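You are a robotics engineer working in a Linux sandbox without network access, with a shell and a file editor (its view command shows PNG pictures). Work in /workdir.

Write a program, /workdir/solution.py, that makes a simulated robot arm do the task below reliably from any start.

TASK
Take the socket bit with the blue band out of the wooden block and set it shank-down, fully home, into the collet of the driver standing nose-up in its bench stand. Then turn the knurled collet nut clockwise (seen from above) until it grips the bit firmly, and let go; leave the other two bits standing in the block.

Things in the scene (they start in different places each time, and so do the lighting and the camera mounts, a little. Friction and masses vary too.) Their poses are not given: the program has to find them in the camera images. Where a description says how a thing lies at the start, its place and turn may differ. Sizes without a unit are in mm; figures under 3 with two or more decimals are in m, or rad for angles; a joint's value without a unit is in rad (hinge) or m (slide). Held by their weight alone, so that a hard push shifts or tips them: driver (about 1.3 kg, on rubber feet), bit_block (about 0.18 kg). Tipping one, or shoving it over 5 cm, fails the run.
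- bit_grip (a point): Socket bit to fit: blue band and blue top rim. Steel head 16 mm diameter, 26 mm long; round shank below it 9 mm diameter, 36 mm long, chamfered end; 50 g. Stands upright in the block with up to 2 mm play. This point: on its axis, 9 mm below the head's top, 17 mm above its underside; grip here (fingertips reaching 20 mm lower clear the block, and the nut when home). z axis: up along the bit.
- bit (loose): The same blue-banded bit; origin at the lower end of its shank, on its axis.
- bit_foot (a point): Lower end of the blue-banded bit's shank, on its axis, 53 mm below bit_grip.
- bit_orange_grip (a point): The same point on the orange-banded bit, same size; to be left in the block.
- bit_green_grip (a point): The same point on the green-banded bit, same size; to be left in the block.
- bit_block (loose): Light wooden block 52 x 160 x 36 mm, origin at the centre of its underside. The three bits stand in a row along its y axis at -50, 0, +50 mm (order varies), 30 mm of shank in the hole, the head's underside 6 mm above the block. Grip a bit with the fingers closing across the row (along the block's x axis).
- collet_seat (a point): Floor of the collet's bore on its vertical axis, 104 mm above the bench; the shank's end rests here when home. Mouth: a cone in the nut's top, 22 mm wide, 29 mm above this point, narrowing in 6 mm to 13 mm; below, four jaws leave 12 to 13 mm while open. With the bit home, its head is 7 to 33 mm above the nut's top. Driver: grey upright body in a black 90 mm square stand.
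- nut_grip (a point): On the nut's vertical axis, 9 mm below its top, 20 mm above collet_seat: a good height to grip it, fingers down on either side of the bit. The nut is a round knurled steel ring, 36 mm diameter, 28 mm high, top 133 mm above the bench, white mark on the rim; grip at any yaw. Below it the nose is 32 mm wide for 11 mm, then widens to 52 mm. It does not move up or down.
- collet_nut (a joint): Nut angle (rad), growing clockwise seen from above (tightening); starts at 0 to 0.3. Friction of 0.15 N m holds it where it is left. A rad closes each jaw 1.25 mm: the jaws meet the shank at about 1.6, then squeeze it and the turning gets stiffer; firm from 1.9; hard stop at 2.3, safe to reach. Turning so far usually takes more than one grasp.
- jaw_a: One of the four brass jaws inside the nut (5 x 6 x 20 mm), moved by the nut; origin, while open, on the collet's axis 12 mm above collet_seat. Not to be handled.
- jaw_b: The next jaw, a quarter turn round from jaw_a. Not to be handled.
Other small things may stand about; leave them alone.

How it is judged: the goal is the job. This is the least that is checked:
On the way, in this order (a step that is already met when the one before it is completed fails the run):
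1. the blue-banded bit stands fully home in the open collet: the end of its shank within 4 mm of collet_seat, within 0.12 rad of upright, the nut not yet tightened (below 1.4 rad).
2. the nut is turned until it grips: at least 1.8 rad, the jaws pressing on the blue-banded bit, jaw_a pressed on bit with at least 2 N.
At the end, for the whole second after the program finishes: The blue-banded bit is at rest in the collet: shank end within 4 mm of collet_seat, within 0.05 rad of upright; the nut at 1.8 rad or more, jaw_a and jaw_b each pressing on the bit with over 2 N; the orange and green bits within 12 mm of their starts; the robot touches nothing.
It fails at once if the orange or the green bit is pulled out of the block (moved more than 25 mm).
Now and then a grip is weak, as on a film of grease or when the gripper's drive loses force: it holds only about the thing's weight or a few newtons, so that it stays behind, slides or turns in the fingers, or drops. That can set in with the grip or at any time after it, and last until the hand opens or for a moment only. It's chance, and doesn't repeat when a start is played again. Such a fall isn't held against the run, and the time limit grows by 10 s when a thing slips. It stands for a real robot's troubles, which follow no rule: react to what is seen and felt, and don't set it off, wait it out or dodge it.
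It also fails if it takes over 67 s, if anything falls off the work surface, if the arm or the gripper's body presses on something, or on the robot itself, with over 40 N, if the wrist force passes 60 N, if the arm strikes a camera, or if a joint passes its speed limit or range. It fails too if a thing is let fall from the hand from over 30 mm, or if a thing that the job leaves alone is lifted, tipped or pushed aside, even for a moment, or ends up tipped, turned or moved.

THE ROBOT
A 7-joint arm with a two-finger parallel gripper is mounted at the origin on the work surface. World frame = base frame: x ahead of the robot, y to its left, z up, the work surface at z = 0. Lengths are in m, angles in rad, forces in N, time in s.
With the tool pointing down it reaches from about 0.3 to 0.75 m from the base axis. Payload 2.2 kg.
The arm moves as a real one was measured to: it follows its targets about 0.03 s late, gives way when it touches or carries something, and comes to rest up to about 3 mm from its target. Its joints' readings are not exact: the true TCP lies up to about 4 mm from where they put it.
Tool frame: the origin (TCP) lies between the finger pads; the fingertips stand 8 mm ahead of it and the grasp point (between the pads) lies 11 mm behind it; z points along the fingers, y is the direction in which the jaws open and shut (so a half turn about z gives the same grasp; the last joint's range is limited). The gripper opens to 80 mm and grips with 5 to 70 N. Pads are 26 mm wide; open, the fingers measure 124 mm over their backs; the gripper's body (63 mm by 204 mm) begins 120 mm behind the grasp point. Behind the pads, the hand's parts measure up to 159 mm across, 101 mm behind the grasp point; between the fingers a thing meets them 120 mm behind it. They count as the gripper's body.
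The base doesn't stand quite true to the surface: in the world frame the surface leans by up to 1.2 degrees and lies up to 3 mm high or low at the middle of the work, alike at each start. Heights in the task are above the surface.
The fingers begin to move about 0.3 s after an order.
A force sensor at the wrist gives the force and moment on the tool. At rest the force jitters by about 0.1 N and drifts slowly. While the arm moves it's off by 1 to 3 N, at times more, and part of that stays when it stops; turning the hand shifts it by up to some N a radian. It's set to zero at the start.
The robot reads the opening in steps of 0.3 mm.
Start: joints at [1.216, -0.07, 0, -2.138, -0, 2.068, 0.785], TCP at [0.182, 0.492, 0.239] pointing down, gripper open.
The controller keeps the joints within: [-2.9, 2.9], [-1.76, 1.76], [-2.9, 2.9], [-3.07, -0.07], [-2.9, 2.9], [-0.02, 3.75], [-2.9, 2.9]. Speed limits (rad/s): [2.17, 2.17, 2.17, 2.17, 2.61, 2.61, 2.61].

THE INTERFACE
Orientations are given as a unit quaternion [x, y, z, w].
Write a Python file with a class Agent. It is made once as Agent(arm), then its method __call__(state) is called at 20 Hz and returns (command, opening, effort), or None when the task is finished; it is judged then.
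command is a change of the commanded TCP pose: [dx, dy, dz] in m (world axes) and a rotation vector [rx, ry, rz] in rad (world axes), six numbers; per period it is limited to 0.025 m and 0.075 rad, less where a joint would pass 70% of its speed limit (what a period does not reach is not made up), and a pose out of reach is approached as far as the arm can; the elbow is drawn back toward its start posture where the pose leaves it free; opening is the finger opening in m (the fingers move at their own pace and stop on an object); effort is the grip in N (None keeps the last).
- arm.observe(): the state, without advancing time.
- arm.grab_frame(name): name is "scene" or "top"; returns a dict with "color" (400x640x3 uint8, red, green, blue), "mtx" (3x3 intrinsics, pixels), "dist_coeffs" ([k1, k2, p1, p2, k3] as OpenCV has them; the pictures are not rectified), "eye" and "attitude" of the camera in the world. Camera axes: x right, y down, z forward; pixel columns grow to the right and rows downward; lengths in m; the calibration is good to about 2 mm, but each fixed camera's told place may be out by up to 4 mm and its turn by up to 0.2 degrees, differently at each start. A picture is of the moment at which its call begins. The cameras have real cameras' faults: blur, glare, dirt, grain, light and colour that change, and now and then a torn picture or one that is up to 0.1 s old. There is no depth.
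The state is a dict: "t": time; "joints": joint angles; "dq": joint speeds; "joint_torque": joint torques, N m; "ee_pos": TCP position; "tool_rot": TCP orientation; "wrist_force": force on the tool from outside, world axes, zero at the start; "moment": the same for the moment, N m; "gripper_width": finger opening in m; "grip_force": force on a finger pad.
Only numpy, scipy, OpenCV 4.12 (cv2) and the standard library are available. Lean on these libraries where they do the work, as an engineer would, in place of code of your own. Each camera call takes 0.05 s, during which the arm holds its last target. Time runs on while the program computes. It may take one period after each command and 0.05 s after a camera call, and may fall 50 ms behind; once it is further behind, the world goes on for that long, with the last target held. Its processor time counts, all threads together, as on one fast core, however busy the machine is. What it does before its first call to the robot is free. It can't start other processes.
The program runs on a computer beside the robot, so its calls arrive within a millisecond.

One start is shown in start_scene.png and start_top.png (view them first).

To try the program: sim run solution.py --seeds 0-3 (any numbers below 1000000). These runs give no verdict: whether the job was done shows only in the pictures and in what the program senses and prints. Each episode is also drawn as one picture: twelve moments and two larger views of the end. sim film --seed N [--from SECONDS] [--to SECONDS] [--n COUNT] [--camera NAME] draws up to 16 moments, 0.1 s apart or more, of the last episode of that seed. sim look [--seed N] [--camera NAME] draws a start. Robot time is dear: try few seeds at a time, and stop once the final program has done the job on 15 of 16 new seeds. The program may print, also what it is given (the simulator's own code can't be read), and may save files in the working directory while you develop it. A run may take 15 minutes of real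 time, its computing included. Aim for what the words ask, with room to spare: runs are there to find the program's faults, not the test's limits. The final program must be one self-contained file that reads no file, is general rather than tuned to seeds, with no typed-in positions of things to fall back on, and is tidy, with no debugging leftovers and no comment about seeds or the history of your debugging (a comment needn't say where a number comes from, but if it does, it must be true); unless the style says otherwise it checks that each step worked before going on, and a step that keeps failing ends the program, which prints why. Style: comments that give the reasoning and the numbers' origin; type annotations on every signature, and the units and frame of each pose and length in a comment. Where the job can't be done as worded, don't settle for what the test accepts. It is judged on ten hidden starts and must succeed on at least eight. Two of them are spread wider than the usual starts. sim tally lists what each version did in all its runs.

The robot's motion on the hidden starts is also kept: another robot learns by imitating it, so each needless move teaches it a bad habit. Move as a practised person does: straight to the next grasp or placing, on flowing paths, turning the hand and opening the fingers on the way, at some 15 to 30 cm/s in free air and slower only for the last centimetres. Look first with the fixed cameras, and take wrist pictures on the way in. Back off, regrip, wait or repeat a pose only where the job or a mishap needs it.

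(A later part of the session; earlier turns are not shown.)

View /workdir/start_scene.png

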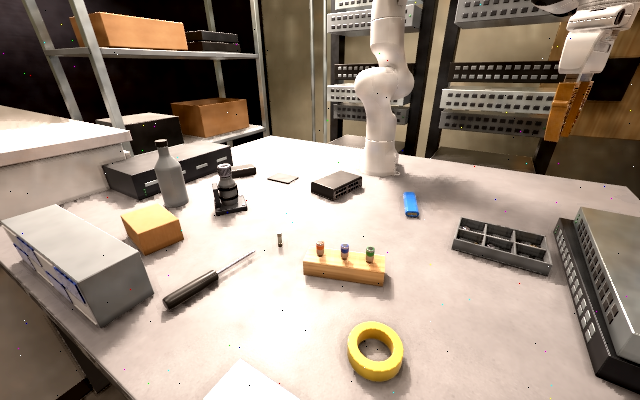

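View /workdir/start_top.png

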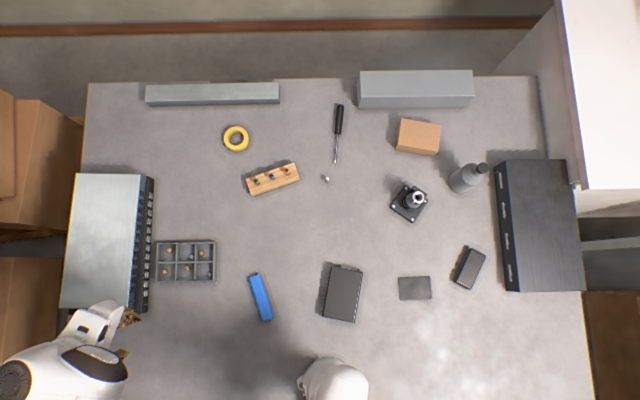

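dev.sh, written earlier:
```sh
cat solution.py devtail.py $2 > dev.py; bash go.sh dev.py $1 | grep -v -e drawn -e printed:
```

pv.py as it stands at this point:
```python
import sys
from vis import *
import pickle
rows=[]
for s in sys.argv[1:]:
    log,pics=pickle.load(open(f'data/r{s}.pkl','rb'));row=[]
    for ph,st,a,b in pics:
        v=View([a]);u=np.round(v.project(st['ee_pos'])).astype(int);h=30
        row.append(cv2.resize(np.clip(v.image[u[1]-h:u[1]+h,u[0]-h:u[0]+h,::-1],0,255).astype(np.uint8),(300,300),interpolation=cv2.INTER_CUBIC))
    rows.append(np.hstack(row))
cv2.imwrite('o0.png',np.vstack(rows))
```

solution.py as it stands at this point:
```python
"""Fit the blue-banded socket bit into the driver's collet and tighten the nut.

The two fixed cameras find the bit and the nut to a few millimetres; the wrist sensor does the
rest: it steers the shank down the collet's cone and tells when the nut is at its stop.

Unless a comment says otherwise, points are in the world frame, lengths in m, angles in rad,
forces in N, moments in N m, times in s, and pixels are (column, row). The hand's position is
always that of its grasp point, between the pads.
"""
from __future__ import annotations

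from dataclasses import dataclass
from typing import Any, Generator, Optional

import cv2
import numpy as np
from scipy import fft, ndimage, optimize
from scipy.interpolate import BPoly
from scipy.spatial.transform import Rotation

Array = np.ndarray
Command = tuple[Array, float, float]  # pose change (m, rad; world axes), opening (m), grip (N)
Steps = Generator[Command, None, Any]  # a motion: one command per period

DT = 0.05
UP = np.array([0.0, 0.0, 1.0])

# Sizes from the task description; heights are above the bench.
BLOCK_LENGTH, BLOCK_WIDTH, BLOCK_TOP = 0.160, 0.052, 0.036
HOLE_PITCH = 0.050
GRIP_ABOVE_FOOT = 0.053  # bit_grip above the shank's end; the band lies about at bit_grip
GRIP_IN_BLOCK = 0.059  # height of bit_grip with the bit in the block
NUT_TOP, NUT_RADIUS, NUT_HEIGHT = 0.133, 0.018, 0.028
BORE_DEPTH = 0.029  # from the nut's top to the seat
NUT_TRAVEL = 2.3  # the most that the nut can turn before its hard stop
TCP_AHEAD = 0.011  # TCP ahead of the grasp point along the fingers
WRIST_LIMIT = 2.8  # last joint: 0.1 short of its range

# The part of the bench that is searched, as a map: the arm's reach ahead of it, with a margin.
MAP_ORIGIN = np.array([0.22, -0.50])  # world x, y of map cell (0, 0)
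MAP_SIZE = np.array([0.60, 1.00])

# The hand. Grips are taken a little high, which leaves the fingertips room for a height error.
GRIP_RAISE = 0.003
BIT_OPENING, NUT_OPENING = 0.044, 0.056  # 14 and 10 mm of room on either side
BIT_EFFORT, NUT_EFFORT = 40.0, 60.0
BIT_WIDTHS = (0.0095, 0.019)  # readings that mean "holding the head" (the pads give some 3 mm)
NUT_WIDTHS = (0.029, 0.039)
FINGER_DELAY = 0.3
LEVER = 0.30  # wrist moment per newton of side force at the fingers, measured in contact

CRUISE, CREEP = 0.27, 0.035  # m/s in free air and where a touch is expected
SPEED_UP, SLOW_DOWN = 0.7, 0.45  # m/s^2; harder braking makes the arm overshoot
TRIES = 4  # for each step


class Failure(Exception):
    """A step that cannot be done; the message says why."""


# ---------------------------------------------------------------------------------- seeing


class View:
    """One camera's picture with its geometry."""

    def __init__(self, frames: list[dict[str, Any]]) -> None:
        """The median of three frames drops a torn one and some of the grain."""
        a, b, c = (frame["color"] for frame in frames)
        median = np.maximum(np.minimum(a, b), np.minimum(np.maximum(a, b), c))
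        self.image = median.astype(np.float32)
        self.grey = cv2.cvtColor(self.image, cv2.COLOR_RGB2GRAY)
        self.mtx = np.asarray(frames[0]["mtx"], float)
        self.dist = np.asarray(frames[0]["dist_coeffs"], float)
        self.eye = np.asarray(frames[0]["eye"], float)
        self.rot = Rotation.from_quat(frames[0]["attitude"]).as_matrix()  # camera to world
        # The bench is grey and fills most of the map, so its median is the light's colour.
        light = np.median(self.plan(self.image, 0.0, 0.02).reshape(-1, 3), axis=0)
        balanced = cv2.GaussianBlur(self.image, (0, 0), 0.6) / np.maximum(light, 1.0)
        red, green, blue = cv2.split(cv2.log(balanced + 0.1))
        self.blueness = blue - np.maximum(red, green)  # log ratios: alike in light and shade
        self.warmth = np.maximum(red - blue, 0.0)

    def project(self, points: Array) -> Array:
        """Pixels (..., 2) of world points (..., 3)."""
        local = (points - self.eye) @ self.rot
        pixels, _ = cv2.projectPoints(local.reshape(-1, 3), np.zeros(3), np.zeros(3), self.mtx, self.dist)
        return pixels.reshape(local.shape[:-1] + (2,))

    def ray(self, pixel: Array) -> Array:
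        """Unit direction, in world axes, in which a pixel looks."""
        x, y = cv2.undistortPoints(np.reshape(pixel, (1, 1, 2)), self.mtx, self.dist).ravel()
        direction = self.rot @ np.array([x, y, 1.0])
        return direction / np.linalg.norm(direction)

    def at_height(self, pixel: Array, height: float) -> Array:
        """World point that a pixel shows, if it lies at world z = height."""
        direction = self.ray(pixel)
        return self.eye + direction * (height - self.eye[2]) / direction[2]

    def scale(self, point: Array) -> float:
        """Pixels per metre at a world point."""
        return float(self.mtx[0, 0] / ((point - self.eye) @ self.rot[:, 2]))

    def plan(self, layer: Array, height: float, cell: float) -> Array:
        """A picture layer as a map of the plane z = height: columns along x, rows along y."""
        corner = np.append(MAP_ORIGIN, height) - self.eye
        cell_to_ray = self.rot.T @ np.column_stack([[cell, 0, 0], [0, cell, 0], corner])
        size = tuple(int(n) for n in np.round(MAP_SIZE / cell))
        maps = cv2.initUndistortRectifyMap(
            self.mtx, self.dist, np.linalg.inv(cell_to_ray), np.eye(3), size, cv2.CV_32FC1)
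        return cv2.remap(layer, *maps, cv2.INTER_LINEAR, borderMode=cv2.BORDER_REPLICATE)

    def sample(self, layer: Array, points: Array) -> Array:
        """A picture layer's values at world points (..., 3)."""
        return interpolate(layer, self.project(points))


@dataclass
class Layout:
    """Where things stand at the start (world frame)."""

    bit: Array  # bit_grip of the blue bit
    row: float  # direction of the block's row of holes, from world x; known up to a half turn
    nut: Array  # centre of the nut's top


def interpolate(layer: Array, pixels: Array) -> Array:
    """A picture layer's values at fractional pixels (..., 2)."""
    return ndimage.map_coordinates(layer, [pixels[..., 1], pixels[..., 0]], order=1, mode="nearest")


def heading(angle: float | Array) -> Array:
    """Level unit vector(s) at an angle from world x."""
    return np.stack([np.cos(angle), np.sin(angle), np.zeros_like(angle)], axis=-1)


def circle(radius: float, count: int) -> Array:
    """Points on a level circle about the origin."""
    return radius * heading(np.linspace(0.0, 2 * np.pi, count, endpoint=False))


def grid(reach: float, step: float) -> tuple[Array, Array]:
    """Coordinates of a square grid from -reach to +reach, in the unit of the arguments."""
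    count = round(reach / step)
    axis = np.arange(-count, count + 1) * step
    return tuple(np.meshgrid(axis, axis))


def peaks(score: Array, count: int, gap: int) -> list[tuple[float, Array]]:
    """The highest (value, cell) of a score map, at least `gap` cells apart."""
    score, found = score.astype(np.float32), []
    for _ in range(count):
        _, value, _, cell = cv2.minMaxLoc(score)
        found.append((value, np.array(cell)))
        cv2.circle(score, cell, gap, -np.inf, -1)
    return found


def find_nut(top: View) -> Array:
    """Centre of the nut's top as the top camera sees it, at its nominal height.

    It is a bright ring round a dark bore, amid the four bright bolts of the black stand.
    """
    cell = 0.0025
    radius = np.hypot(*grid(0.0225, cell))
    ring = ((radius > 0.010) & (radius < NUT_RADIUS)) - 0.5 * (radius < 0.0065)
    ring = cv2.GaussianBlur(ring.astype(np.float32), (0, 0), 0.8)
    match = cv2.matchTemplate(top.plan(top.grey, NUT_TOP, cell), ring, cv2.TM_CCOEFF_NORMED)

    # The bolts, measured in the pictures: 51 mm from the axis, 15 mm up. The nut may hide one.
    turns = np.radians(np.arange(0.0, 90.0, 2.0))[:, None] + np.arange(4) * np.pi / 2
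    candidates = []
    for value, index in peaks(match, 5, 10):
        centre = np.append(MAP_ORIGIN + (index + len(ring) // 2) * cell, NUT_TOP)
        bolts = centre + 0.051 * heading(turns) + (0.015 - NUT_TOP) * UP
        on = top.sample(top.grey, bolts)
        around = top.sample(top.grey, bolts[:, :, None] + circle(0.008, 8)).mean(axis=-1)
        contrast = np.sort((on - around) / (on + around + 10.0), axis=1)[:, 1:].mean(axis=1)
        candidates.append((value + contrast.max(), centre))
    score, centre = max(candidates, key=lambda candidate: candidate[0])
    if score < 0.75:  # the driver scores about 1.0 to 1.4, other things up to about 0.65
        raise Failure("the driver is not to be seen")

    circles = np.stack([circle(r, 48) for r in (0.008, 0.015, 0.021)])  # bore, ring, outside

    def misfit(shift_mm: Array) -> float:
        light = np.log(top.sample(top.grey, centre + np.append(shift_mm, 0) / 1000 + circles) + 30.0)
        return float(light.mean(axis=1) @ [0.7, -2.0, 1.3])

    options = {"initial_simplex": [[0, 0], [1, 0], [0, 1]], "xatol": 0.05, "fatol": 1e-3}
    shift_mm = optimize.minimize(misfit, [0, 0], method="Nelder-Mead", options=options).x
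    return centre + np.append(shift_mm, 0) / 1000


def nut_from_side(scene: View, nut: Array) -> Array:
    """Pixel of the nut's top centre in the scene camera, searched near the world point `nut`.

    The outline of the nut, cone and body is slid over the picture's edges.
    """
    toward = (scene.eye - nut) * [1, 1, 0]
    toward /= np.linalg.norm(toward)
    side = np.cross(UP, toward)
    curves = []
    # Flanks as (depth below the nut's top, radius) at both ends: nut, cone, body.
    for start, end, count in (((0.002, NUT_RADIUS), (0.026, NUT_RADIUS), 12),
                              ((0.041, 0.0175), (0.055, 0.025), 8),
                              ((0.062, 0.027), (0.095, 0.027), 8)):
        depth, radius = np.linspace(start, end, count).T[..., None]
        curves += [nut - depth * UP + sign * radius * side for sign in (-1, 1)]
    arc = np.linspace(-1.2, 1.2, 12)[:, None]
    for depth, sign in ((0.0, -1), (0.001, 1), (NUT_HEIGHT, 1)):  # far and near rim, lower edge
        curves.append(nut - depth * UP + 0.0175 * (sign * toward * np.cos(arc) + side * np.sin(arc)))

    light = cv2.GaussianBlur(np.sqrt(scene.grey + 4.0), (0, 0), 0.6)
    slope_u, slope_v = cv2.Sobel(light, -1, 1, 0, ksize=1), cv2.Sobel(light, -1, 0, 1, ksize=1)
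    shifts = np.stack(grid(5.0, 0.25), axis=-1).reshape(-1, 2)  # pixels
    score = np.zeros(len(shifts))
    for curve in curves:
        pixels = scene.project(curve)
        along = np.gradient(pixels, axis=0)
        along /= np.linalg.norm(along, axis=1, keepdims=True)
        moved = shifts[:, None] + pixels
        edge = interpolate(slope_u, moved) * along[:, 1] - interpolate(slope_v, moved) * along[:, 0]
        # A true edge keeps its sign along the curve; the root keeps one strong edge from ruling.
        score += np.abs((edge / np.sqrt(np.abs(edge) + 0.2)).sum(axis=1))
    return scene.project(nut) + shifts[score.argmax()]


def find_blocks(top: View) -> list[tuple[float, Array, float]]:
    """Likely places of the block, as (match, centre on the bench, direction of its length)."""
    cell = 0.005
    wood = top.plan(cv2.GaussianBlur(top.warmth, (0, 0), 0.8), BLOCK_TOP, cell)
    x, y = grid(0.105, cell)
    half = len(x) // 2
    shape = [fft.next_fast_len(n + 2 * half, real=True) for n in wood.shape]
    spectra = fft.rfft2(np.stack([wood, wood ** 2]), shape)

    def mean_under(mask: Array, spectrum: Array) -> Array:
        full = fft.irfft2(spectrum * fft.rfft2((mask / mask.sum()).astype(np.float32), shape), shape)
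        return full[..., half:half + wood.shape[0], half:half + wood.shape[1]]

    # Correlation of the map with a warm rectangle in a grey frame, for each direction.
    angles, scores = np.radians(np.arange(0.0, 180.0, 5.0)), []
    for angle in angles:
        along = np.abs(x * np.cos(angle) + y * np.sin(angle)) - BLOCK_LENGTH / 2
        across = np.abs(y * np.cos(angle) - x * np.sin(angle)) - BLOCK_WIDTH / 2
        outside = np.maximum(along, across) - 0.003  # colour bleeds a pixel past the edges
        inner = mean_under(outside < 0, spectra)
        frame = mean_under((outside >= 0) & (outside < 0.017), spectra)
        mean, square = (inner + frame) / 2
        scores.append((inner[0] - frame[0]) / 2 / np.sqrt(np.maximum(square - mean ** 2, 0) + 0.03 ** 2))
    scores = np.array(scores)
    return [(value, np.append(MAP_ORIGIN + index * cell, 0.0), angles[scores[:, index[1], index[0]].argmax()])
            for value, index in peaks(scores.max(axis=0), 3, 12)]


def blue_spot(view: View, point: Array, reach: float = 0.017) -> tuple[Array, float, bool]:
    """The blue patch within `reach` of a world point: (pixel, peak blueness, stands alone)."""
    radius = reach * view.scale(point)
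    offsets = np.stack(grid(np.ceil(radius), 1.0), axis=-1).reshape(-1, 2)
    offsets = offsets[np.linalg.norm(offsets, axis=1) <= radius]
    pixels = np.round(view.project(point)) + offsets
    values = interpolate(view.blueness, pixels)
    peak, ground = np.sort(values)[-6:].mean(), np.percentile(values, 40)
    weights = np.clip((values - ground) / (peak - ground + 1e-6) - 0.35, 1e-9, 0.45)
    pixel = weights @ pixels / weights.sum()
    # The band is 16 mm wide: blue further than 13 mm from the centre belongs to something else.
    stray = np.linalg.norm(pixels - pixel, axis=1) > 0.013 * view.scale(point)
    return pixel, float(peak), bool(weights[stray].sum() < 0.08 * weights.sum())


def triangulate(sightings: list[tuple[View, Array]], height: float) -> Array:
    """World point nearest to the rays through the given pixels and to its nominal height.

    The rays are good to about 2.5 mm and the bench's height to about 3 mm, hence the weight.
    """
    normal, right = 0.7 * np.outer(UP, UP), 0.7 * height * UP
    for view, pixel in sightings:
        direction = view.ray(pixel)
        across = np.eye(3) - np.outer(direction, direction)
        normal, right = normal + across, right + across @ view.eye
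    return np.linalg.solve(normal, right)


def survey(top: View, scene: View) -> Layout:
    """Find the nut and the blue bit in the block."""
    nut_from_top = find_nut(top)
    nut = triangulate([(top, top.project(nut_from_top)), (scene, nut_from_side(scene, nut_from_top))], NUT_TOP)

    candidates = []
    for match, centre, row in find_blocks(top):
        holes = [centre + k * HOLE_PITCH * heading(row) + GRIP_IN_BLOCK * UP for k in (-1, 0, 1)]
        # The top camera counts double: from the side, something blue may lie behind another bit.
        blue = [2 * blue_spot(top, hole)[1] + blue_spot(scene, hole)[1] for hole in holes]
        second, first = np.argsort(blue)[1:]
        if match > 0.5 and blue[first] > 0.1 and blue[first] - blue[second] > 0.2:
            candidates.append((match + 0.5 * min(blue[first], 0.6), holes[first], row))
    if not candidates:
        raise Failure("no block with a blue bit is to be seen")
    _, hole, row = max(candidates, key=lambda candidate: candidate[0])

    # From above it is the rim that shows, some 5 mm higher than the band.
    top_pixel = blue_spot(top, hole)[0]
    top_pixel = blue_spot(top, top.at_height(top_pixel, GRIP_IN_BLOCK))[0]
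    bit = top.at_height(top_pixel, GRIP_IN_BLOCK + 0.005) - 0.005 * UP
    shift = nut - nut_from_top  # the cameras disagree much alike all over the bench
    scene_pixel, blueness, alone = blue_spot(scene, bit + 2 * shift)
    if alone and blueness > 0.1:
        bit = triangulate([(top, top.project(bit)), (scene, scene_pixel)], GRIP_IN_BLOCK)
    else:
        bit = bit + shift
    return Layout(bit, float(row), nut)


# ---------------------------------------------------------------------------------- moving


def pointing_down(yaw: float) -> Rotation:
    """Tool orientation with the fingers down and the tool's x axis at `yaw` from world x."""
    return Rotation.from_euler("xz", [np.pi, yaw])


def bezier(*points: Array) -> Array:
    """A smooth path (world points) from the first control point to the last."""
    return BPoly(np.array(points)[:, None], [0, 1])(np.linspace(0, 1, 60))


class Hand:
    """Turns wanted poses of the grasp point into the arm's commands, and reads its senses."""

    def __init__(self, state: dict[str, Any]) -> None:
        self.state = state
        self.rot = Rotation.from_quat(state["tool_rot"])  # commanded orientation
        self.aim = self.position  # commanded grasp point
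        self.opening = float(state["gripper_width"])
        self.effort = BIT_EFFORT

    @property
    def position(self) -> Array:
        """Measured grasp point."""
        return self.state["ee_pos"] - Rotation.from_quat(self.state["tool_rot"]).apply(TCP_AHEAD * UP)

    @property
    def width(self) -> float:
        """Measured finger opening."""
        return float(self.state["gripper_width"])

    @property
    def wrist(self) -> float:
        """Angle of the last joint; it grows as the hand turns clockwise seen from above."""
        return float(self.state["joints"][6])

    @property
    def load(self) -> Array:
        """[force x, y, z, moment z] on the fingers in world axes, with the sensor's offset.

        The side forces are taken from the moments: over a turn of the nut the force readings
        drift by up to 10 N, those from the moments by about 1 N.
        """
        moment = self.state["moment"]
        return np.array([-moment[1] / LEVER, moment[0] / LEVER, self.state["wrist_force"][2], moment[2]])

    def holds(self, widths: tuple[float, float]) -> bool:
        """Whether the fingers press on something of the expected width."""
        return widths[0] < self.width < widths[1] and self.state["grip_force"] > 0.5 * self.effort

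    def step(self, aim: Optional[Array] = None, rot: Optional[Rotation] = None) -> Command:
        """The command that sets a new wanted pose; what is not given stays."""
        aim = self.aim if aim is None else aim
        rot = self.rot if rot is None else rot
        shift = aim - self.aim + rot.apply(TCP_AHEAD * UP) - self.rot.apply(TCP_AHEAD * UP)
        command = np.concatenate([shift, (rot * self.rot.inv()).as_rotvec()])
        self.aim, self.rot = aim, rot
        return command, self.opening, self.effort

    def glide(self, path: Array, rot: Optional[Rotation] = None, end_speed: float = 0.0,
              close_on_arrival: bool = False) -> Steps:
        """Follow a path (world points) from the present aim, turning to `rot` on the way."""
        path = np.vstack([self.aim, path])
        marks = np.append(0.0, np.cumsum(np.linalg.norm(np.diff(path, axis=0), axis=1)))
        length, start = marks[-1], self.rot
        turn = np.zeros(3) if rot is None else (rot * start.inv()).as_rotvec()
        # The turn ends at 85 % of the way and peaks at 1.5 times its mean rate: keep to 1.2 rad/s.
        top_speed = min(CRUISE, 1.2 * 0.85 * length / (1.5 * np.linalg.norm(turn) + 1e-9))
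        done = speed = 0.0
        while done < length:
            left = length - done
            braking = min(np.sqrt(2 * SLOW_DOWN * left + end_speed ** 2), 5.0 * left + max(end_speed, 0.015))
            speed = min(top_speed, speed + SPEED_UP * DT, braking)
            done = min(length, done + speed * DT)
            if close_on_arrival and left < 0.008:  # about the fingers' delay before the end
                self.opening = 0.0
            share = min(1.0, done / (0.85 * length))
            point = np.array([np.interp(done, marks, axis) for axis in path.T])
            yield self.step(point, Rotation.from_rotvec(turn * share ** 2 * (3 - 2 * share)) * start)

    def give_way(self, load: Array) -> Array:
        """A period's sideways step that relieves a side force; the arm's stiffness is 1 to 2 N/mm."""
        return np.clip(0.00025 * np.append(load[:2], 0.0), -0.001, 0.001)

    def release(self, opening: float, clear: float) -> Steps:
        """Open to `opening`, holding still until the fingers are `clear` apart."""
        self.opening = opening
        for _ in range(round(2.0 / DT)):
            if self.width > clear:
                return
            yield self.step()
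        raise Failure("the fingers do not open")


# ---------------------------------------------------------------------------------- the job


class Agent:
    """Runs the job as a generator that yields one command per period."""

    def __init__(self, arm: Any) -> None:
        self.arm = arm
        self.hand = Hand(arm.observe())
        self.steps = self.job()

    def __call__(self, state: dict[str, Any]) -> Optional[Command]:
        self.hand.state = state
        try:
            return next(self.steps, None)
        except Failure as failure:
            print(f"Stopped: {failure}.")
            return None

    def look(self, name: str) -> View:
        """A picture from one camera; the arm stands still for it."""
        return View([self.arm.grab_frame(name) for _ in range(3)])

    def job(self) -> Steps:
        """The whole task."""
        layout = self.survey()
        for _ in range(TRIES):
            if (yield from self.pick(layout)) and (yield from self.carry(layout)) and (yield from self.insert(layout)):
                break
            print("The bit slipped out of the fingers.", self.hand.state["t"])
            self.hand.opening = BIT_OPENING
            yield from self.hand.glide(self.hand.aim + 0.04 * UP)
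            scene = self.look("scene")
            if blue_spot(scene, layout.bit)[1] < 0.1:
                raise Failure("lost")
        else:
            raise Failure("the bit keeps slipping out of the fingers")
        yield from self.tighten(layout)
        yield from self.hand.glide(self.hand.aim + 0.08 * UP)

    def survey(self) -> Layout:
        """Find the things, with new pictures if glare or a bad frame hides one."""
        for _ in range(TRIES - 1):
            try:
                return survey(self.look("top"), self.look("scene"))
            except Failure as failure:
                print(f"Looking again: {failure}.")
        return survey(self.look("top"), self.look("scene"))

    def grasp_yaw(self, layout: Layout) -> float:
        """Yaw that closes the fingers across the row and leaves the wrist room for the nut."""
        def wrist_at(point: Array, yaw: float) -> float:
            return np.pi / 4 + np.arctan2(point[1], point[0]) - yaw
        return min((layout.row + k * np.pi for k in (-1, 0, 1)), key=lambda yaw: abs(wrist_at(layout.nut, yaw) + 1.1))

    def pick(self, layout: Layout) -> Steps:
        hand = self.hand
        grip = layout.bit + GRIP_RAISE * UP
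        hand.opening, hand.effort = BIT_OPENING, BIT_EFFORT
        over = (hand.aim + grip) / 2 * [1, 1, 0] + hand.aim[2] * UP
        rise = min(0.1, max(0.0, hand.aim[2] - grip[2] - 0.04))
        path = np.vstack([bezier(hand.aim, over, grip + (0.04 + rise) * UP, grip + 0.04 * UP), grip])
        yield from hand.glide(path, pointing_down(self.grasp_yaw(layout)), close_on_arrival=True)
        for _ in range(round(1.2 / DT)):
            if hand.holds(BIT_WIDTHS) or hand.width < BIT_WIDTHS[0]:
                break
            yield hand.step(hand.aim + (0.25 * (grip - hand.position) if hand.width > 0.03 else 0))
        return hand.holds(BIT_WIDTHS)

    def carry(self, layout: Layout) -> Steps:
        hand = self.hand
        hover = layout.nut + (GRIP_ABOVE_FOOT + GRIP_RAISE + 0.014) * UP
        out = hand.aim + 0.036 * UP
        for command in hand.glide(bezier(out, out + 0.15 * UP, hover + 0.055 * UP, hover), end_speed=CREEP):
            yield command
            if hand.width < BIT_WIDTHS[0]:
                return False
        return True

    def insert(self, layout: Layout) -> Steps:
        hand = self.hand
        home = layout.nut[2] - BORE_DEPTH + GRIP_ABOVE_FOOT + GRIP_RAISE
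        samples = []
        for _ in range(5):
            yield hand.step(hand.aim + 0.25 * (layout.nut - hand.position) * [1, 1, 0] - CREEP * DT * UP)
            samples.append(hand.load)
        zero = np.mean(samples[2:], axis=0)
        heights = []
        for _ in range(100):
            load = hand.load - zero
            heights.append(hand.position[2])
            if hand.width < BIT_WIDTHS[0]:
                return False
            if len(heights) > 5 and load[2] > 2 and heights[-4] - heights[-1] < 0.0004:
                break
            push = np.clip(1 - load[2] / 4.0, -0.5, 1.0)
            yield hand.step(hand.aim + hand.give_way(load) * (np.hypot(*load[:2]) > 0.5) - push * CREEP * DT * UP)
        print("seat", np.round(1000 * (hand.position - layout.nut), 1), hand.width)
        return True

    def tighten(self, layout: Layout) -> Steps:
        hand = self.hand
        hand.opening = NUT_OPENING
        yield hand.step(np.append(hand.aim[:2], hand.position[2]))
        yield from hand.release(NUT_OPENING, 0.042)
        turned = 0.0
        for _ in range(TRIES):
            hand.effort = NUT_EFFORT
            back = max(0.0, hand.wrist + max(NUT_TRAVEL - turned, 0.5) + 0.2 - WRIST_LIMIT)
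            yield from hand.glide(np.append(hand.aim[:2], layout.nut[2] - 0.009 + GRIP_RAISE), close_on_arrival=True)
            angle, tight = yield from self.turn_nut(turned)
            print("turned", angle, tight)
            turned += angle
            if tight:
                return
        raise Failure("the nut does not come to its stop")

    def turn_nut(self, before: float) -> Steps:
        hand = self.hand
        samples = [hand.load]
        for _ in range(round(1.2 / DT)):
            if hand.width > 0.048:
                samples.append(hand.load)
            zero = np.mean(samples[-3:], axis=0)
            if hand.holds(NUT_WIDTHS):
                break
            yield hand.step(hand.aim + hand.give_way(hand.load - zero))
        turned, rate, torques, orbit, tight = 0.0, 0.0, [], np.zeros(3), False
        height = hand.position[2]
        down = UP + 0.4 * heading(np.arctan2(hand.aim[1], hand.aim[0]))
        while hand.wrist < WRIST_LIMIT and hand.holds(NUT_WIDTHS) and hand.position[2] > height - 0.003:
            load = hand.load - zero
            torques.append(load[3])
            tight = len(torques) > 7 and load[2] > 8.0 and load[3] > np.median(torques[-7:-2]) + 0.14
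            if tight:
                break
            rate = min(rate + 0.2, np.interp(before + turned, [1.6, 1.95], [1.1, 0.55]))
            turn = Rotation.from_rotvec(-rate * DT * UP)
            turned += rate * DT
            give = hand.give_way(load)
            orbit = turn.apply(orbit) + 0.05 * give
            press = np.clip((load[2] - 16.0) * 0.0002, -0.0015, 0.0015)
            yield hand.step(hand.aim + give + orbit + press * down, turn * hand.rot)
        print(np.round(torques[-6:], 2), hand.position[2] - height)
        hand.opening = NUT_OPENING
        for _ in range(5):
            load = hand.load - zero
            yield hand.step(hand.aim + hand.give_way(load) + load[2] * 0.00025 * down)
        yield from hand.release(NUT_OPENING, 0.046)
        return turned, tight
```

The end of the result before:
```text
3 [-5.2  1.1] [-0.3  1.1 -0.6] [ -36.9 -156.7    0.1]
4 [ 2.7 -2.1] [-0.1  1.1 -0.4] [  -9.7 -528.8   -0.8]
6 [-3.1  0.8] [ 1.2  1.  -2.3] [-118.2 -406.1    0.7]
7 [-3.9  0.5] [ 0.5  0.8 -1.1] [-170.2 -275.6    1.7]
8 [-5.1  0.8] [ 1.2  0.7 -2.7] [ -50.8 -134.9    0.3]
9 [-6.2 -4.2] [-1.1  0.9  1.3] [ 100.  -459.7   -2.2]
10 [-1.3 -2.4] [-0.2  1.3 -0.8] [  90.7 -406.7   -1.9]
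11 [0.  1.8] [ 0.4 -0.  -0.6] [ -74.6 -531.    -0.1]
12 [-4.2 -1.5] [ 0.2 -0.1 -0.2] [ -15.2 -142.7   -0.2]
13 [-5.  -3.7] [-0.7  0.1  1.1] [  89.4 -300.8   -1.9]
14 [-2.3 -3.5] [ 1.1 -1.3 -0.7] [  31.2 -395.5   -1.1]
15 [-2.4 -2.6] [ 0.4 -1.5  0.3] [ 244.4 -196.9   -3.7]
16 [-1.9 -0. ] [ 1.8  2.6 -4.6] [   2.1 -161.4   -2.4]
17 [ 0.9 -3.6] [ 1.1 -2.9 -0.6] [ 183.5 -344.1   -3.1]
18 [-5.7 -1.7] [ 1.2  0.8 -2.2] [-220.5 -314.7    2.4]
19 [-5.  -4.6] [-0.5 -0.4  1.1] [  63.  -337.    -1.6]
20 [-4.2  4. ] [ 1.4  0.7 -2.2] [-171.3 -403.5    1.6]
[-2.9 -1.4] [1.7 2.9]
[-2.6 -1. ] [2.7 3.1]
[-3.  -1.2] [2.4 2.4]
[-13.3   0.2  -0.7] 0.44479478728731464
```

```bash
cd /workdir; cp solution.py v1.py; python3 - <<'E'
s=open('solution.py').read()
def cut(s,a,b,new=''):
    i=s.index(a);j=s.index(b,i) if b else len(s);return s[:i]+new+s[j:]
s=cut(s,"def nut_from_side","def find_blocks")
s=cut(s,"# Sizes from the task","class Failure",'''# Sizes from the task description; heights are above the bench.
BLOCK_LENGTH, BLOCK_WIDTH, BLOCK_TOP = 0.160, 0.052, 0.036
HOLE_PITCH = 0.050
HEAD_RADIUS = 0.008
GRIP_ABOVE_FOOT = 0.053  # bit_grip above the shank's end; the blue band lies about at bit_grip
GRIP_IN_BLOCK = 0.059  # height of bit_grip with the bit in the block
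NUT_TOP, NUT_RADIUS = 0.133, 0.018
NUT_GRIP_DEPTH = 0.009  # nut_grip below the nut's top
GRIP_WHEN_HOME = GRIP_ABOVE_FOOT - 0.029  # bit_grip above the nut's top with the bit home
NUT_TRAVEL = 2.3  # the most that the nut can turn before its hard stop
TCP_AHEAD, TIPS_AHEAD = 0.011, 0.019  # TCP and fingertips ahead of the grasp point
WRIST_LIMIT = 2.8  # last joint: 0.1 short of its range

# The cell, measured by touch over some twenty fittings.
BENCH_SLOPE = -0.013  # rise of the bench per metre of world x, from the heights of the seat
HAND_OFFSET = np.array([0.0025, 0.0013, 0.0])  # mean of where the nut is seen less where it is felt
LEVER = 0.30  # from the wrist sensor to the grasp point: moment per newton of side force

# The part of the bench that is searched, as a map: the arm's reach ahead of it, with a margin.
MAP_ORIGIN = np.array([0.22, -0.50])  # world x, y of map cell (0, 0)
MAP_SIZE = np.array([0.60, 1.00])

GRIP_RAISE = 0.003  # grips are taken this much high, so that the fingertips clear a height error
BIT_OPENING, NUT_OPENING = 0.044, 0.056  # 14 and 10 mm of room on either side
BIT_EFFORT, NUT_EFFORT = 40.0, 60.0
BIT_WIDTHS = (0.008, 0.019)  # readings on the 16 mm head and on the 36 mm nut: the pads give,
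NUT_WIDTHS = (0.027, 0.039)  # so the fingers read 2 to 6 mm less than the thing's width
SEAT_FORCE = 4.0  # the most that the shank is pushed down with
# The stand alone spins on the bench at about 0.3 N m, which the nut reaches before its stop.
# Pressing on the nut about doubles the stand's 13 N of weight, and so its hold.
NUT_PRESS = 16.0

CRUISE, CREEP = 0.27, 0.035  # m/s in free air and where a touch is expected
SPEED_UP, SLOW_DOWN = 0.7, 0.45  # m/s^2; harder braking makes the arm overshoot
TRIES = 4  # for each step


''')
s=cut(s,"@dataclass","def interpolate",'''@dataclass
class Layout:
    """What was seen at the start (world frame)."""

    bit: Array  # bit_grip of the blue bit
    row: float  # direction of the block's row of holes, from world x; known up to a half turn
    nut: Array  # centre of the nut's top
    top: View
    scene: View


def bench_height(point: Array) -> float:
    """World z of the bench under a world point; it passes zero at the middle of the map."""
    return float(BENCH_SLOPE * (point[0] - MAP_ORIGIN[0] - MAP_SIZE[0] / 2))


''')
s=cut(s,"def triangulate","# ---------------------------------------------------------------------------------- moving",'''def triangulate(sightings: list[tuple[View, Array]], height: float) -> Array:
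    """World point at z = height that is nearest to the rays through the given pixels."""
    normal, right = np.zeros((3, 3)), np.zeros(3)
    for view, pixel in sightings:
        direction = view.ray(pixel)
        across = np.eye(3) - np.outer(direction, direction)
        normal, right = normal + across, right + across @ (view.eye - height * UP)
    return np.append(np.linalg.solve(normal[:2, :2], right[:2]), height)


def find_layout(top: View, scene: View) -> Layout:
    """Find the nut and the blue bit in the block."""
    candidates = []
    for match, centre, row in find_blocks(top):
        holes = [centre + k * HOLE_PITCH * heading(row) + GRIP_IN_BLOCK * UP for k in (-1, 0, 1)]
        # The top camera counts double: from the side, something blue may lie behind another bit.
        blue = [2 * blue_spot(top, hole)[1] + blue_spot(scene, hole)[1] for hole in holes]
        second, first = np.argsort(blue)[1:]
        if match > 0.5 and blue[first] > 0.1 and blue[first] - blue[second] > 0.2:
            candidates.append((match + 0.5 * min(blue[first], 0.6), holes[first], row))
    if not candidates:
        raise Failure("no block with a blue bit is to be seen")
    _, hole, row = max(candidates, key=lambda candidate: candidate[0])

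    # From above it is the rim that shows, some 5 mm higher than the band.
    height = bench_height(hole) + GRIP_IN_BLOCK
    pixel = blue_spot(top, top.at_height(blue_spot(top, hole)[0], height))[0]
    bit = top.at_height(pixel, height + 0.005) - 0.005 * UP
    nut = find_nut(top)
    nut = top.at_height(top.project(nut), bench_height(nut) + NUT_TOP)

    # The second camera averages out part of the top camera's mounting error. That error is much
    # the same all over the bench, so the nut gets the same correction. What remains of it along
    # the pads shifts the bit in the hand just as it shifts the hand over the nut, and cancels.
    pixel, _, seen = blue_spot(scene, scene.at_height(blue_spot(scene, bit)[0], height), 0.019)
    shift = triangulate([(top, top.project(bit)), (scene, pixel)], height) - bit if seen else 0.0
    return Layout(bit + shift, float(row), nut + shift, top, scene)


def stands_at(scene: View, grip: Array) -> bool:
    """Whether the blue band shows at a world point, to the 10 mm that the calibration allows."""
    pixel, _, seen = blue_spot(scene, grip, 0.019)
    return seen and bool(np.linalg.norm(pixel - scene.project(grip)) < 0.010 * scene.scale(grip))


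def find_fallen(top: View, scene: View, layout: Layout) -> tuple[Array, float]:
    raise Failure("fallen")


''')
s=s.replace('''(pixel, peak blueness, stands alone)."""''','''(pixel, peak blueness, is a band)."""''')
s=s.replace("bool(weights[stray].sum() < 0.08 * weights.sum())","bool(peak > 0.1 and weights[stray].sum() < 0.08 * weights.sum())")
s=cut(s,"def pointing_down",None,'''def orientation(yaw: float, pitch: float) -> Rotation:
    """Tool orientation in the world.

    At pitch 0 the fingers point down and the tool's x axis lies at `yaw` from world x. Pitch
    turns the tool about the line in which the fingers close; at pi/2 its x axis points down.
    """
    return Rotation.from_euler("xyz", [np.pi, pitch, yaw])


def azimuth(point: Array) -> float:
    """Direction of a world point from the arm's base, from world x."""
    return float(np.arctan2(point[1], point[0]))


def yaw_for_wrist(point: Array, wrist: float) -> float:
    """Yaw at which the last joint stands at `wrist`, the fingers pointing down at a world point.

    As in the start posture, the tool's x axis points away from the base at a joint angle of pi/4.
    """
    return azimuth(point) + np.pi / 4 - wrist


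def bezier(*points: Array) -> Array:
    """A smooth path (world points) from the first control point to the last."""
    return BPoly(np.array(points)[:, None], [0, 1])(np.linspace(0, 1, 60))


def periods(seconds: float) -> range:
    """The control periods in a span of time."""
    return range(round(seconds / DT))


class Hand:
    """Turns wanted poses of the grasp point into the arm's commands, and reads its senses."""

    def __init__(self, state: dict[str, Any]) -> None:
        self.state = state
        # What is commanded: grasp point, orientation (see `orientation`), opening and grip.
        self.aim = self.position
        self.yaw, self.pitch = azimuth(self.axes[:, 0]), 0.0
        self.opening, self.effort = self.width, BIT_EFFORT

    @property
    def axes(self) -> Array:
        """Measured tool axes in the world, as columns."""
        return Rotation.from_quat(self.state["tool_rot"]).as_matrix()

    @property
    def position(self) -> Array:
        """Measured grasp point, in the world as the cameras see it."""
        return self.state["ee_pos"] - TCP_AHEAD * self.axes[:, 2] + HAND_OFFSET

    @property
    def width(self) -> float:
        """Measured finger opening."""
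        return float(self.state["gripper_width"])

    @property
    def wrist(self) -> float:
        """Angle of the last joint; it grows as the hand turns clockwise seen from above."""
        return float(self.state["joints"][6])

    @property
    def load(self) -> Array:
        """[force x, y, z, moment z] on the fingers in world axes, with the sensor's offset.

        With the fingers down, the side forces are taken from the moments: over a turn of the
        nut the force readings drift by up to 10 N, those from the moments by about 1 N.
        """
        force, moment = self.state["wrist_force"], self.state["moment"]
        side = force[:2] if self.pitch else np.array([-moment[1], moment[0]]) / LEVER
        return np.array([*side, force[2], moment[2]])

    @property
    def empty(self) -> bool:
        """Whether the fingers have closed further than the bit's head allows."""
        return self.width < BIT_WIDTHS[0]

    def holds(self, widths: tuple[float, float]) -> bool:
        """Whether the fingers press firmly on something of the expected width."""
        return widths[0] < self.width < widths[1] and self.state["grip_force"] > 0.6 * self.effort

    def step(self, shift: Array | float = 0.0, yaw: float = 0.0, pitch: float = 0.0) -> Command:
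        """The command that changes the wanted pose by `shift` (world axes), `yaw` and `pitch`."""
        before = orientation(self.yaw, self.pitch)
        self.aim, self.yaw, self.pitch = self.aim + shift, self.yaw + yaw, self.pitch + pitch
        after = orientation(self.yaw, self.pitch)
        tcp_shift = shift + after.apply(TCP_AHEAD * UP) - before.apply(TCP_AHEAD * UP)
        return np.concatenate([tcp_shift, (after * before.inv()).as_rotvec()]), self.opening, self.effort

    def glide(self, path: Array, yaw: Optional[float] = None, pitch: Optional[float] = None,
              end_speed: float = 0.0, then_close: bool = False) -> Steps:
        """Follow a path (world points) from the present aim, turning to yaw and pitch on the way."""
        path = np.vstack([self.aim, path])
        marks = np.append(0.0, np.cumsum(np.linalg.norm(np.diff(path, axis=0), axis=1)))
        start = np.array([self.yaw, self.pitch])
        goal = np.array([self.yaw if yaw is None else yaw, self.pitch if pitch is None else pitch])
        # A radian counts as 0.4 m of way, which keeps the hand's turning below 1.2 rad/s.
        length = max(marks[-1], 0.4 * np.linalg.norm(goal - start))
        done = speed = 0.0
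        while done < length:
            left = length - done
            braking = min(np.sqrt(2 * SLOW_DOWN * left + end_speed ** 2), 5.0 * left + max(end_speed, 0.015))
            speed = min(CRUISE, speed + SPEED_UP * DT, braking)
            done = min(length, done + speed * DT)
            if then_close and left < 0.008:  # the last 8 mm take about the fingers' 0.3 s of delay
                self.opening = 0.0
            point = np.array([np.interp(done / length * marks[-1], marks, axis) for axis in path.T])
            share = min(1.0, done / (0.85 * length))  # the turn is over before the last stretch
            angles = goal + (start - goal) * (1 - share ** 2 * (3 - 2 * share))
            yield self.step(point - self.aim, *(angles - [self.yaw, self.pitch]))

    def release(self, opening: float, clear: float) -> Steps:
        """Open to `opening`, holding still until the fingers are `clear` apart."""
        self.opening = opening
        for _ in periods(2.0):
            if self.width > clear:
                return
            yield self.step()
        raise Failure("the fingers do not open")

    def feel_down(self, target: Array) -> Steps:
        """Creep down over a world point until something stops the hand, or it is at the point.

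        Side forces steer the hand, so that a shank follows the collet's cone.
        """
        # The sensor's offset changes with every move, so it is taken anew while creeping. The
        # same quarter second takes out the arm's sideways error.
        samples = []
        for _ in periods(0.25):
            yield self.step(0.25 * (target - self.position) * LEVEL - CREEP * DT * UP)
            samples.append(self.load)
        zero, heights = np.mean(samples[2:], axis=0), []
        for _ in periods(5.0):
            load = self.load - zero
            heights.append(self.position[2])
            stalled = len(heights) > 4 and load[2] > SEAT_FORCE / 2 and heights[-4] - heights[-1] < 0.0004
            if stalled or self.empty or heights[-1] < target[2]:
                break
            steer = give_way(load) if np.hypot(*load[:2]) > 0.5 else 0.0  # below that it is noise
            yield self.step(steer - np.clip(1 - load[2] / SEAT_FORCE, -0.5, 1.0) * CREEP * DT * UP)
        # Take the pressure off, or the hand would spring down when the fingers open.
        yield self.step((self.position - self.aim) * UP)


def give_way(load: Array) -> Array:
    """A period's level step (world axes) that relieves a side force.

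    The arm's stiffness is 1 to 2 N/mm, so this takes out about a third of the force each time.
    It matters: some 4.5 N at the nut would start to tip the driver.
    """
    return np.clip(0.00025 * load[:3] * LEVEL, -0.001, 0.001)


# ---------------------------------------------------------------------------------- the job


class Agent:
    """Runs the job as a generator that yields one command per period."""

    def __init__(self, arm: Any) -> None:
        self.arm = arm
        self.hand = Hand(arm.observe())
        self.parked = self.hand.aim, self.hand.yaw  # the start pose: it hides nothing from above
        self.steps = self.job()

    def __call__(self, state: dict[str, Any]) -> Optional[Command]:
        self.hand.state = state
        try:
            return next(self.steps, None)
        except Failure as failure:
            print(f"Stopped: {failure}.")
            return None

    def job(self) -> Steps:
        """The whole task."""
        layout = self.survey()
        yield from self.fit_bit(layout)
        yield from self.tighten(layout)
        # The nut's axis is where the hand has just felt it, should the stand have crept.
        home = self.hand.position * LEVEL + (layout.nut[2] + GRIP_WHEN_HOME) * UP
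        yield from self.hand.glide(self.hand.aim + 0.075 * UP)
        if not stands_at(self.look("scene"), home):
            raise Failure("the nut is tight, but the blue bit is not to be seen in the collet")
        print("Done: the bit is in the collet and the nut is at its stop.")

    def look(self, name: str) -> View:
        """A picture from one camera; the arm stands still for it."""
        return View([self.arm.grab_frame(name) for _ in range(3)])

    def survey(self) -> Layout:
        """Find the things, with new pictures if glare or a bad frame hides one."""
        for _ in range(TRIES - 1):
            try:
                return find_layout(self.look("top"), self.look("scene"))
            except Failure as failure:
                print(f"Looking again: {failure}.")
        return find_layout(self.look("top"), self.look("scene"))

    def fit_bit(self, layout: Layout) -> Steps:
        """Bring the bit home in the collet and let go of it; after a slip, find it and go on."""
        hand, in_block = self.hand, True
        for _ in range(TRIES):
            if in_block:
                home = (yield from self.pick(layout)) and (yield from self.place(layout))
            else:
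                home = yield from self.fetch_fallen(layout)
            yield from hand.release(NUT_OPENING, 0.042)
            if home and not hand.pitch:
                return
            if not home:
                print("The bit has slipped; looking for it.")
            # Lift the fingertips 15 mm over a standing bit's top, so that the scene camera sees it.
            if hand.pitch:
                above = layout.nut + 0.075 * UP
                back = hand.aim - 0.03 * hand.axes[:, 2]
                yield from hand.glide(bezier(hand.aim, back + 0.05 * UP, above + 0.03 * UP, above), pitch=0.0)
            else:
                yield from hand.glide(hand.aim + 0.045 * UP)
            scene = self.look("scene")
            if stands_at(scene, layout.nut + GRIP_WHEN_HOME * UP):
                yield from hand.glide(layout.nut * LEVEL + hand.aim * UP)
                return
            in_block = stands_at(scene, layout.bit)
        raise Failure("the bit keeps slipping out of the fingers")

    def pick(self, layout: Layout) -> Steps:
        """Grip the bit in the block; returns whether it is held."""
        hand, grip = self.hand, layout.bit + GRIP_RAISE * UP
        # Of the two grasps across the row, take the one that leaves the wrist room for the nut.
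        best = yaw_for_wrist(grip, -0.9)
        yaw = best + (layout.row - best + np.pi / 2) % np.pi - np.pi / 2
        return (yield from self.grasp(grip, yaw))

    def grasp(self, grip: Array, yaw: float) -> Steps:
        """Swoop onto a world point, the last 40 mm straight down, and close the fingers."""
        hand, above = self.hand, grip + 0.04 * UP
        hand.opening, hand.effort = BIT_OPENING, BIT_EFFORT
        midway = (hand.aim + grip) / 2 * LEVEL + hand.aim * UP
        swoop = bezier(hand.aim, midway, above + np.clip(hand.aim[2] - above[2], 0.0, 0.1) * UP, above)
        yield from hand.glide(np.vstack([swoop, grip]), yaw, then_close=True)
        for _ in periods(1.2):
            if hand.holds(BIT_WIDTHS) or hand.empty:
                break
            # Until the fingers come near the head, take out the arm's resting error.
            yield hand.step(0.25 * (grip - hand.position) if hand.width > 0.03 else 0.0)
        return hand.holds(BIT_WIDTHS)

    def place(self, layout: Layout) -> Steps:
        """Draw the bit out of the block and put it in the collet; returns whether it felt home."""
        hand = self.hand
        home = layout.nut + (GRIP_WHEN_HOME + GRIP_RAISE) * UP
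        out = hand.aim + 0.036 * UP  # straight up until the 30 mm of shank are out of the hole
        path = bezier(out, out + 0.13 * UP, home + (HOVER + 0.05) * UP, home + HOVER * UP)
        yaw = np.clip(hand.yaw, yaw_for_wrist(home, WRIST_LIMIT - NUT_TRAVEL - 0.25), yaw_for_wrist(home, -2.6))
        return (yield from self.carry(path, yaw, 0.0)) and (yield from self.insert(home))

    def carry(self, path: Array, yaw: float, pitch: float) -> Steps:
        """Take the bit along a path (world points); returns whether it is still in the hand."""
        for command in self.hand.glide(path, yaw, pitch, end_speed=CREEP):
            yield command
            if self.hand.empty:
                return False
        return True

    def insert(self, home: Array) -> Steps:
        """Lower the shank into the collet; returns whether it came to rest at the right height.

        `home` is the world point at which the hand should then be.
        """
        hand = self.hand
        # The cone catches the shank up to some 7 mm off. If it lands on the nut's top instead,
        # try 7 mm aside, first along the closing line, where the cameras' error does not cancel.
        closing = hand.axes[:, 1] * LEVEL
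        across = np.cross(UP, closing)
        for a, b in ((0, 0), (1, 0), (-1, 0), (0, 1), (0, -1), (1, 1), (-1, 1), (-1, -1), (1, -1)):
            target = home + 0.007 * (a * closing + b * across)
            if a or b:
                print("The shank has missed the collet's mouth; trying beside it.")
                lift = hand.aim + 0.016 * UP
                yield from hand.glide(bezier(hand.aim, lift, target * LEVEL + lift * UP))
            yield from hand.feel_down(target - 0.005 * UP)  # the fingertips stay above the nut
            short = hand.position[2] - home[2]
            # Nothing can stop the shank once it is past the jaws' tops, 22 mm above the seat.
            if hand.empty or short < 0.017:
                return not hand.empty and abs(short) < 0.004
        raise Failure("the shank does not find the collet's mouth")

    def fetch_fallen(self, layout: Layout) -> Steps:
        hand = self.hand
        park, yaw = self.parked
        yield from hand.glide(bezier(hand.aim, hand.aim * LEVEL + park * UP, park), yaw)
        grip, foot = find_fallen(self.look("top"), self.look("scene"), layout)

    def tighten(self, layout: Layout) -> Steps:
        """Turn the nut to its stop; one grasp does it unless the fingers slip."""
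        hand, turned = self.hand, 0.0
        for _ in range(TRIES):
            # Leave the wrist room for what is left; after a slip that may be more than counted.
            room = min(NUT_TRAVEL + 0.2, NUT_TRAVEL - turned + 0.8)
            yaw = hand.yaw + max(0.0, hand.wrist + max(room, 0.8) - WRIST_LIMIT)
            grip = hand.aim * LEVEL + (layout.nut[2] - NUT_GRIP_DEPTH + GRIP_RAISE) * UP
            hand.effort = NUT_EFFORT
            yield from hand.glide(grip, yaw, then_close=True)
            angle, stopped = yield from self.turn_nut(turned)
            turned += angle
            if stopped and turned < LEAST_TURN:
                raise Failure(f"the nut jams after {turned:.2f} rad")
            if stopped:
                return
            print("The nut is not at its stop yet; gripping it again.")
        raise Failure("the nut does not come to its stop")

    def turn_nut(self, before: float) -> Steps:
        """Grip the nut, turn it until it stops or slips, and let go.

        `before` is the angle turned in earlier grasps. Returns (angle turned, stop was felt).
        """
        hand = self.hand
        hand.opening = 0.0
        samples = [hand.load]
        for _ in periods(1.2):
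            if hand.width > 0.048:  # not yet touching: this is the sensor's offset
                samples.append(hand.load)
            zero = np.mean(samples[-3:], axis=0)
            if hand.holds(NUT_WIDTHS):
                break
            yield hand.step(give_way(hand.load - zero))

        # Under an upward force the arm gives outward as well, by about 0.4 of what it gives up.
        relief = UP + 0.4 * heading(azimuth(hand.aim))
        slid_down = hand.position[2] - 0.003  # a weak grip cannot bear the press
        turned, rate, stopped, torques, orbit = 0.0, 0.0, False, [], np.zeros(3)
        while (hand.holds(NUT_WIDTHS) and hand.position[2] > slid_down
               and hand.wrist < WRIST_LIMIT and turned < NUT_TRAVEL + 0.25):
            load = hand.load - zero
            torques.append(load[3])
            # The torque runs from 0.15 to about 0.33 N m and steps up by 0.2 or more at the stop.
            # Its reading drifts by up to 0.11 N m a radian, so the step is the sharper sign; the
            # level tells of a nut that was already at its stop when gripped.
            stepped = len(torques) > 7 and load[3] > np.median(torques[-7:-2]) + 0.14
            stopped = load[2] > NUT_PRESS / 2 and (
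                (stepped and before + turned > LEAST_TURN) or load[3] > 0.38 + 0.15 * turned)
            if stopped:
                break
            rate = min(rate + 0.2, np.interp(before + turned, [1.6, 1.95], [1.1, 0.55]))  # rad/s
            turned += rate * DT
            # A nut that sits off the pads' middle makes the hand circle; `orbit` learns that step.
            orbit = Rotation.from_rotvec(-rate * DT * UP).apply(orbit) + 0.05 * give_way(load)
            press = np.clip(0.0002 * (load[2] - NUT_PRESS), -0.0015, 0.0015)
            yield hand.step(give_way(load) + orbit + press * relief, yaw=-rate * DT)

        hand.opening = NUT_OPENING
        for _ in periods(0.25):  # take the press off before the fingers begin to move
            load = hand.load - zero
            yield hand.step(give_way(load) + 0.00025 * load[2] * relief)
        yield from hand.release(NUT_OPENING, 0.046)
        return turned, bool(stopped)
''')
s=s.replace("UP = np.array([0.0, 0.0, 1.0])\n","UP = np.array([0.0, 0.0, 1.0])\nLEVEL = np.array([1.0, 1.0, 0.0])  # multiplying by LEVEL or UP keeps that part of a vector\n")
s=s.replace("SEAT_FORCE = 4.0","HOVER = 0.043  # the creep starts this far above home, with the shank's end 14 mm over the nut\nLEAST_TURN = 1.6  # the stop lies 2.0 rad or more from the start, so one felt before this is a jam\nSEAT_FORCE = 4.0")
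open('solution.py','w').write(s)
E
cat > f_drop.py <<'E'

_B=Agent
class Agent(_B):
    n=0
    def __call__(s,st):
        r=super().__call__(st)
        if r is None: return r
        if 'carry' in s.log[-1][0]: s.n+=1
        if not hasattr(s,'n0'): s.n0=np.random.default_rng().integers(3,20);s.k=0
        if s.n>=s.n0 and s.k<3:
            s.k+=1;r=(r[0],.022,r[2])
            if s.k==1: print('forced drop',s.n0,st['t'])
        return r
E
bash dev.sh 0-5 f_drop.py; cat > fv.py <<'E'
import sys,pickle
from solution import *
rows=[]
for s in sys.argv[1:]:
    log,pics=pickle.load(open(f'data/r{s}.pkl','rb'))
    T=[p for p in pics if p[0]=='top'];S=[p for p in pics if p[0]=='scene']
    a=View(T[-1][2]).image[90:290,180:500];b=View(S[-1][2]).image[130:330,130:450]
    rows.append(cv2.resize(np.hstack([a,b])[...,::-1].astype(np.uint8),None,fx=1.5,fy=1.5,interpolation=cv2.INTER_CUBIC))
if len(rows)%2: rows.append(rows[0]*0)
cv2.imwrite('o0.png',np.vstack([np.hstack(rows[i:i+2]) for i in range(0,len(rows),2)]))
E
python3 fv.py 0 1 2 3 4 5
```

View /workdir/o0.png

```text
seed 0: ran (10.55 s, 0.05 s of it while the program computed)
  peaks (forces smoothed over 0.04 s; joint_speed as a share of its limit): {'wrist_N': 4.15, 'joint_speed': 0.35}
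    forced drop 4 3.95
    The bit has slipped; looking for it.
    Stopped: fallen.
seed 1: ran (11.45 s)
  peaks (forces smoothed over 0.04 s; joint_speed as a share of its limit): {'wrist_N': 4.55, 'joint_speed': 0.32}
    forced drop 8 4.25
    The bit has slipped; looking for it.
    Stopped: fallen.
seed 2: ran (10.5 s, 0.05 s of it while the program computed)
  peaks (forces smoothed over 0.04 s; joint_speed as a share of its limit): {'wrist_N': 4.45, 'joint_speed': 0.28}
    forced drop 4 3.8
    The bit has slipped; looking for it.
    Stopped: fallen.
seed 3: ran (11.05 s)
  peaks (forces smoothed over 0.04 s; joint_speed as a share of its limit): {'wrist_N': 3.35, 'joint_speed': 0.33}
    forced drop 10 4.1
    The bit has slipped; looking for it.
    Stopped: fallen.
seed 4: ran (11.0 s)
  peaks (forces smoothed over 0.04 s; joint_speed as a share of its limit): {'wrist_N': 4.45, 'joint_speed': 0.34}
    forced drop 10 4.1
    The bit has slipped; looking for it.
    Stopped: fallen.
seed 5: ran (10.2 s)
  peaks (forces smoothed over 0.04 s; joint_speed as a share of its limit): {'wrist_N': 4.56, 'joint_speed': 0.31}
    forced drop 6 3.65
    The bit has slipped; looking for it.
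    Stopped: fallen.
6 run
```

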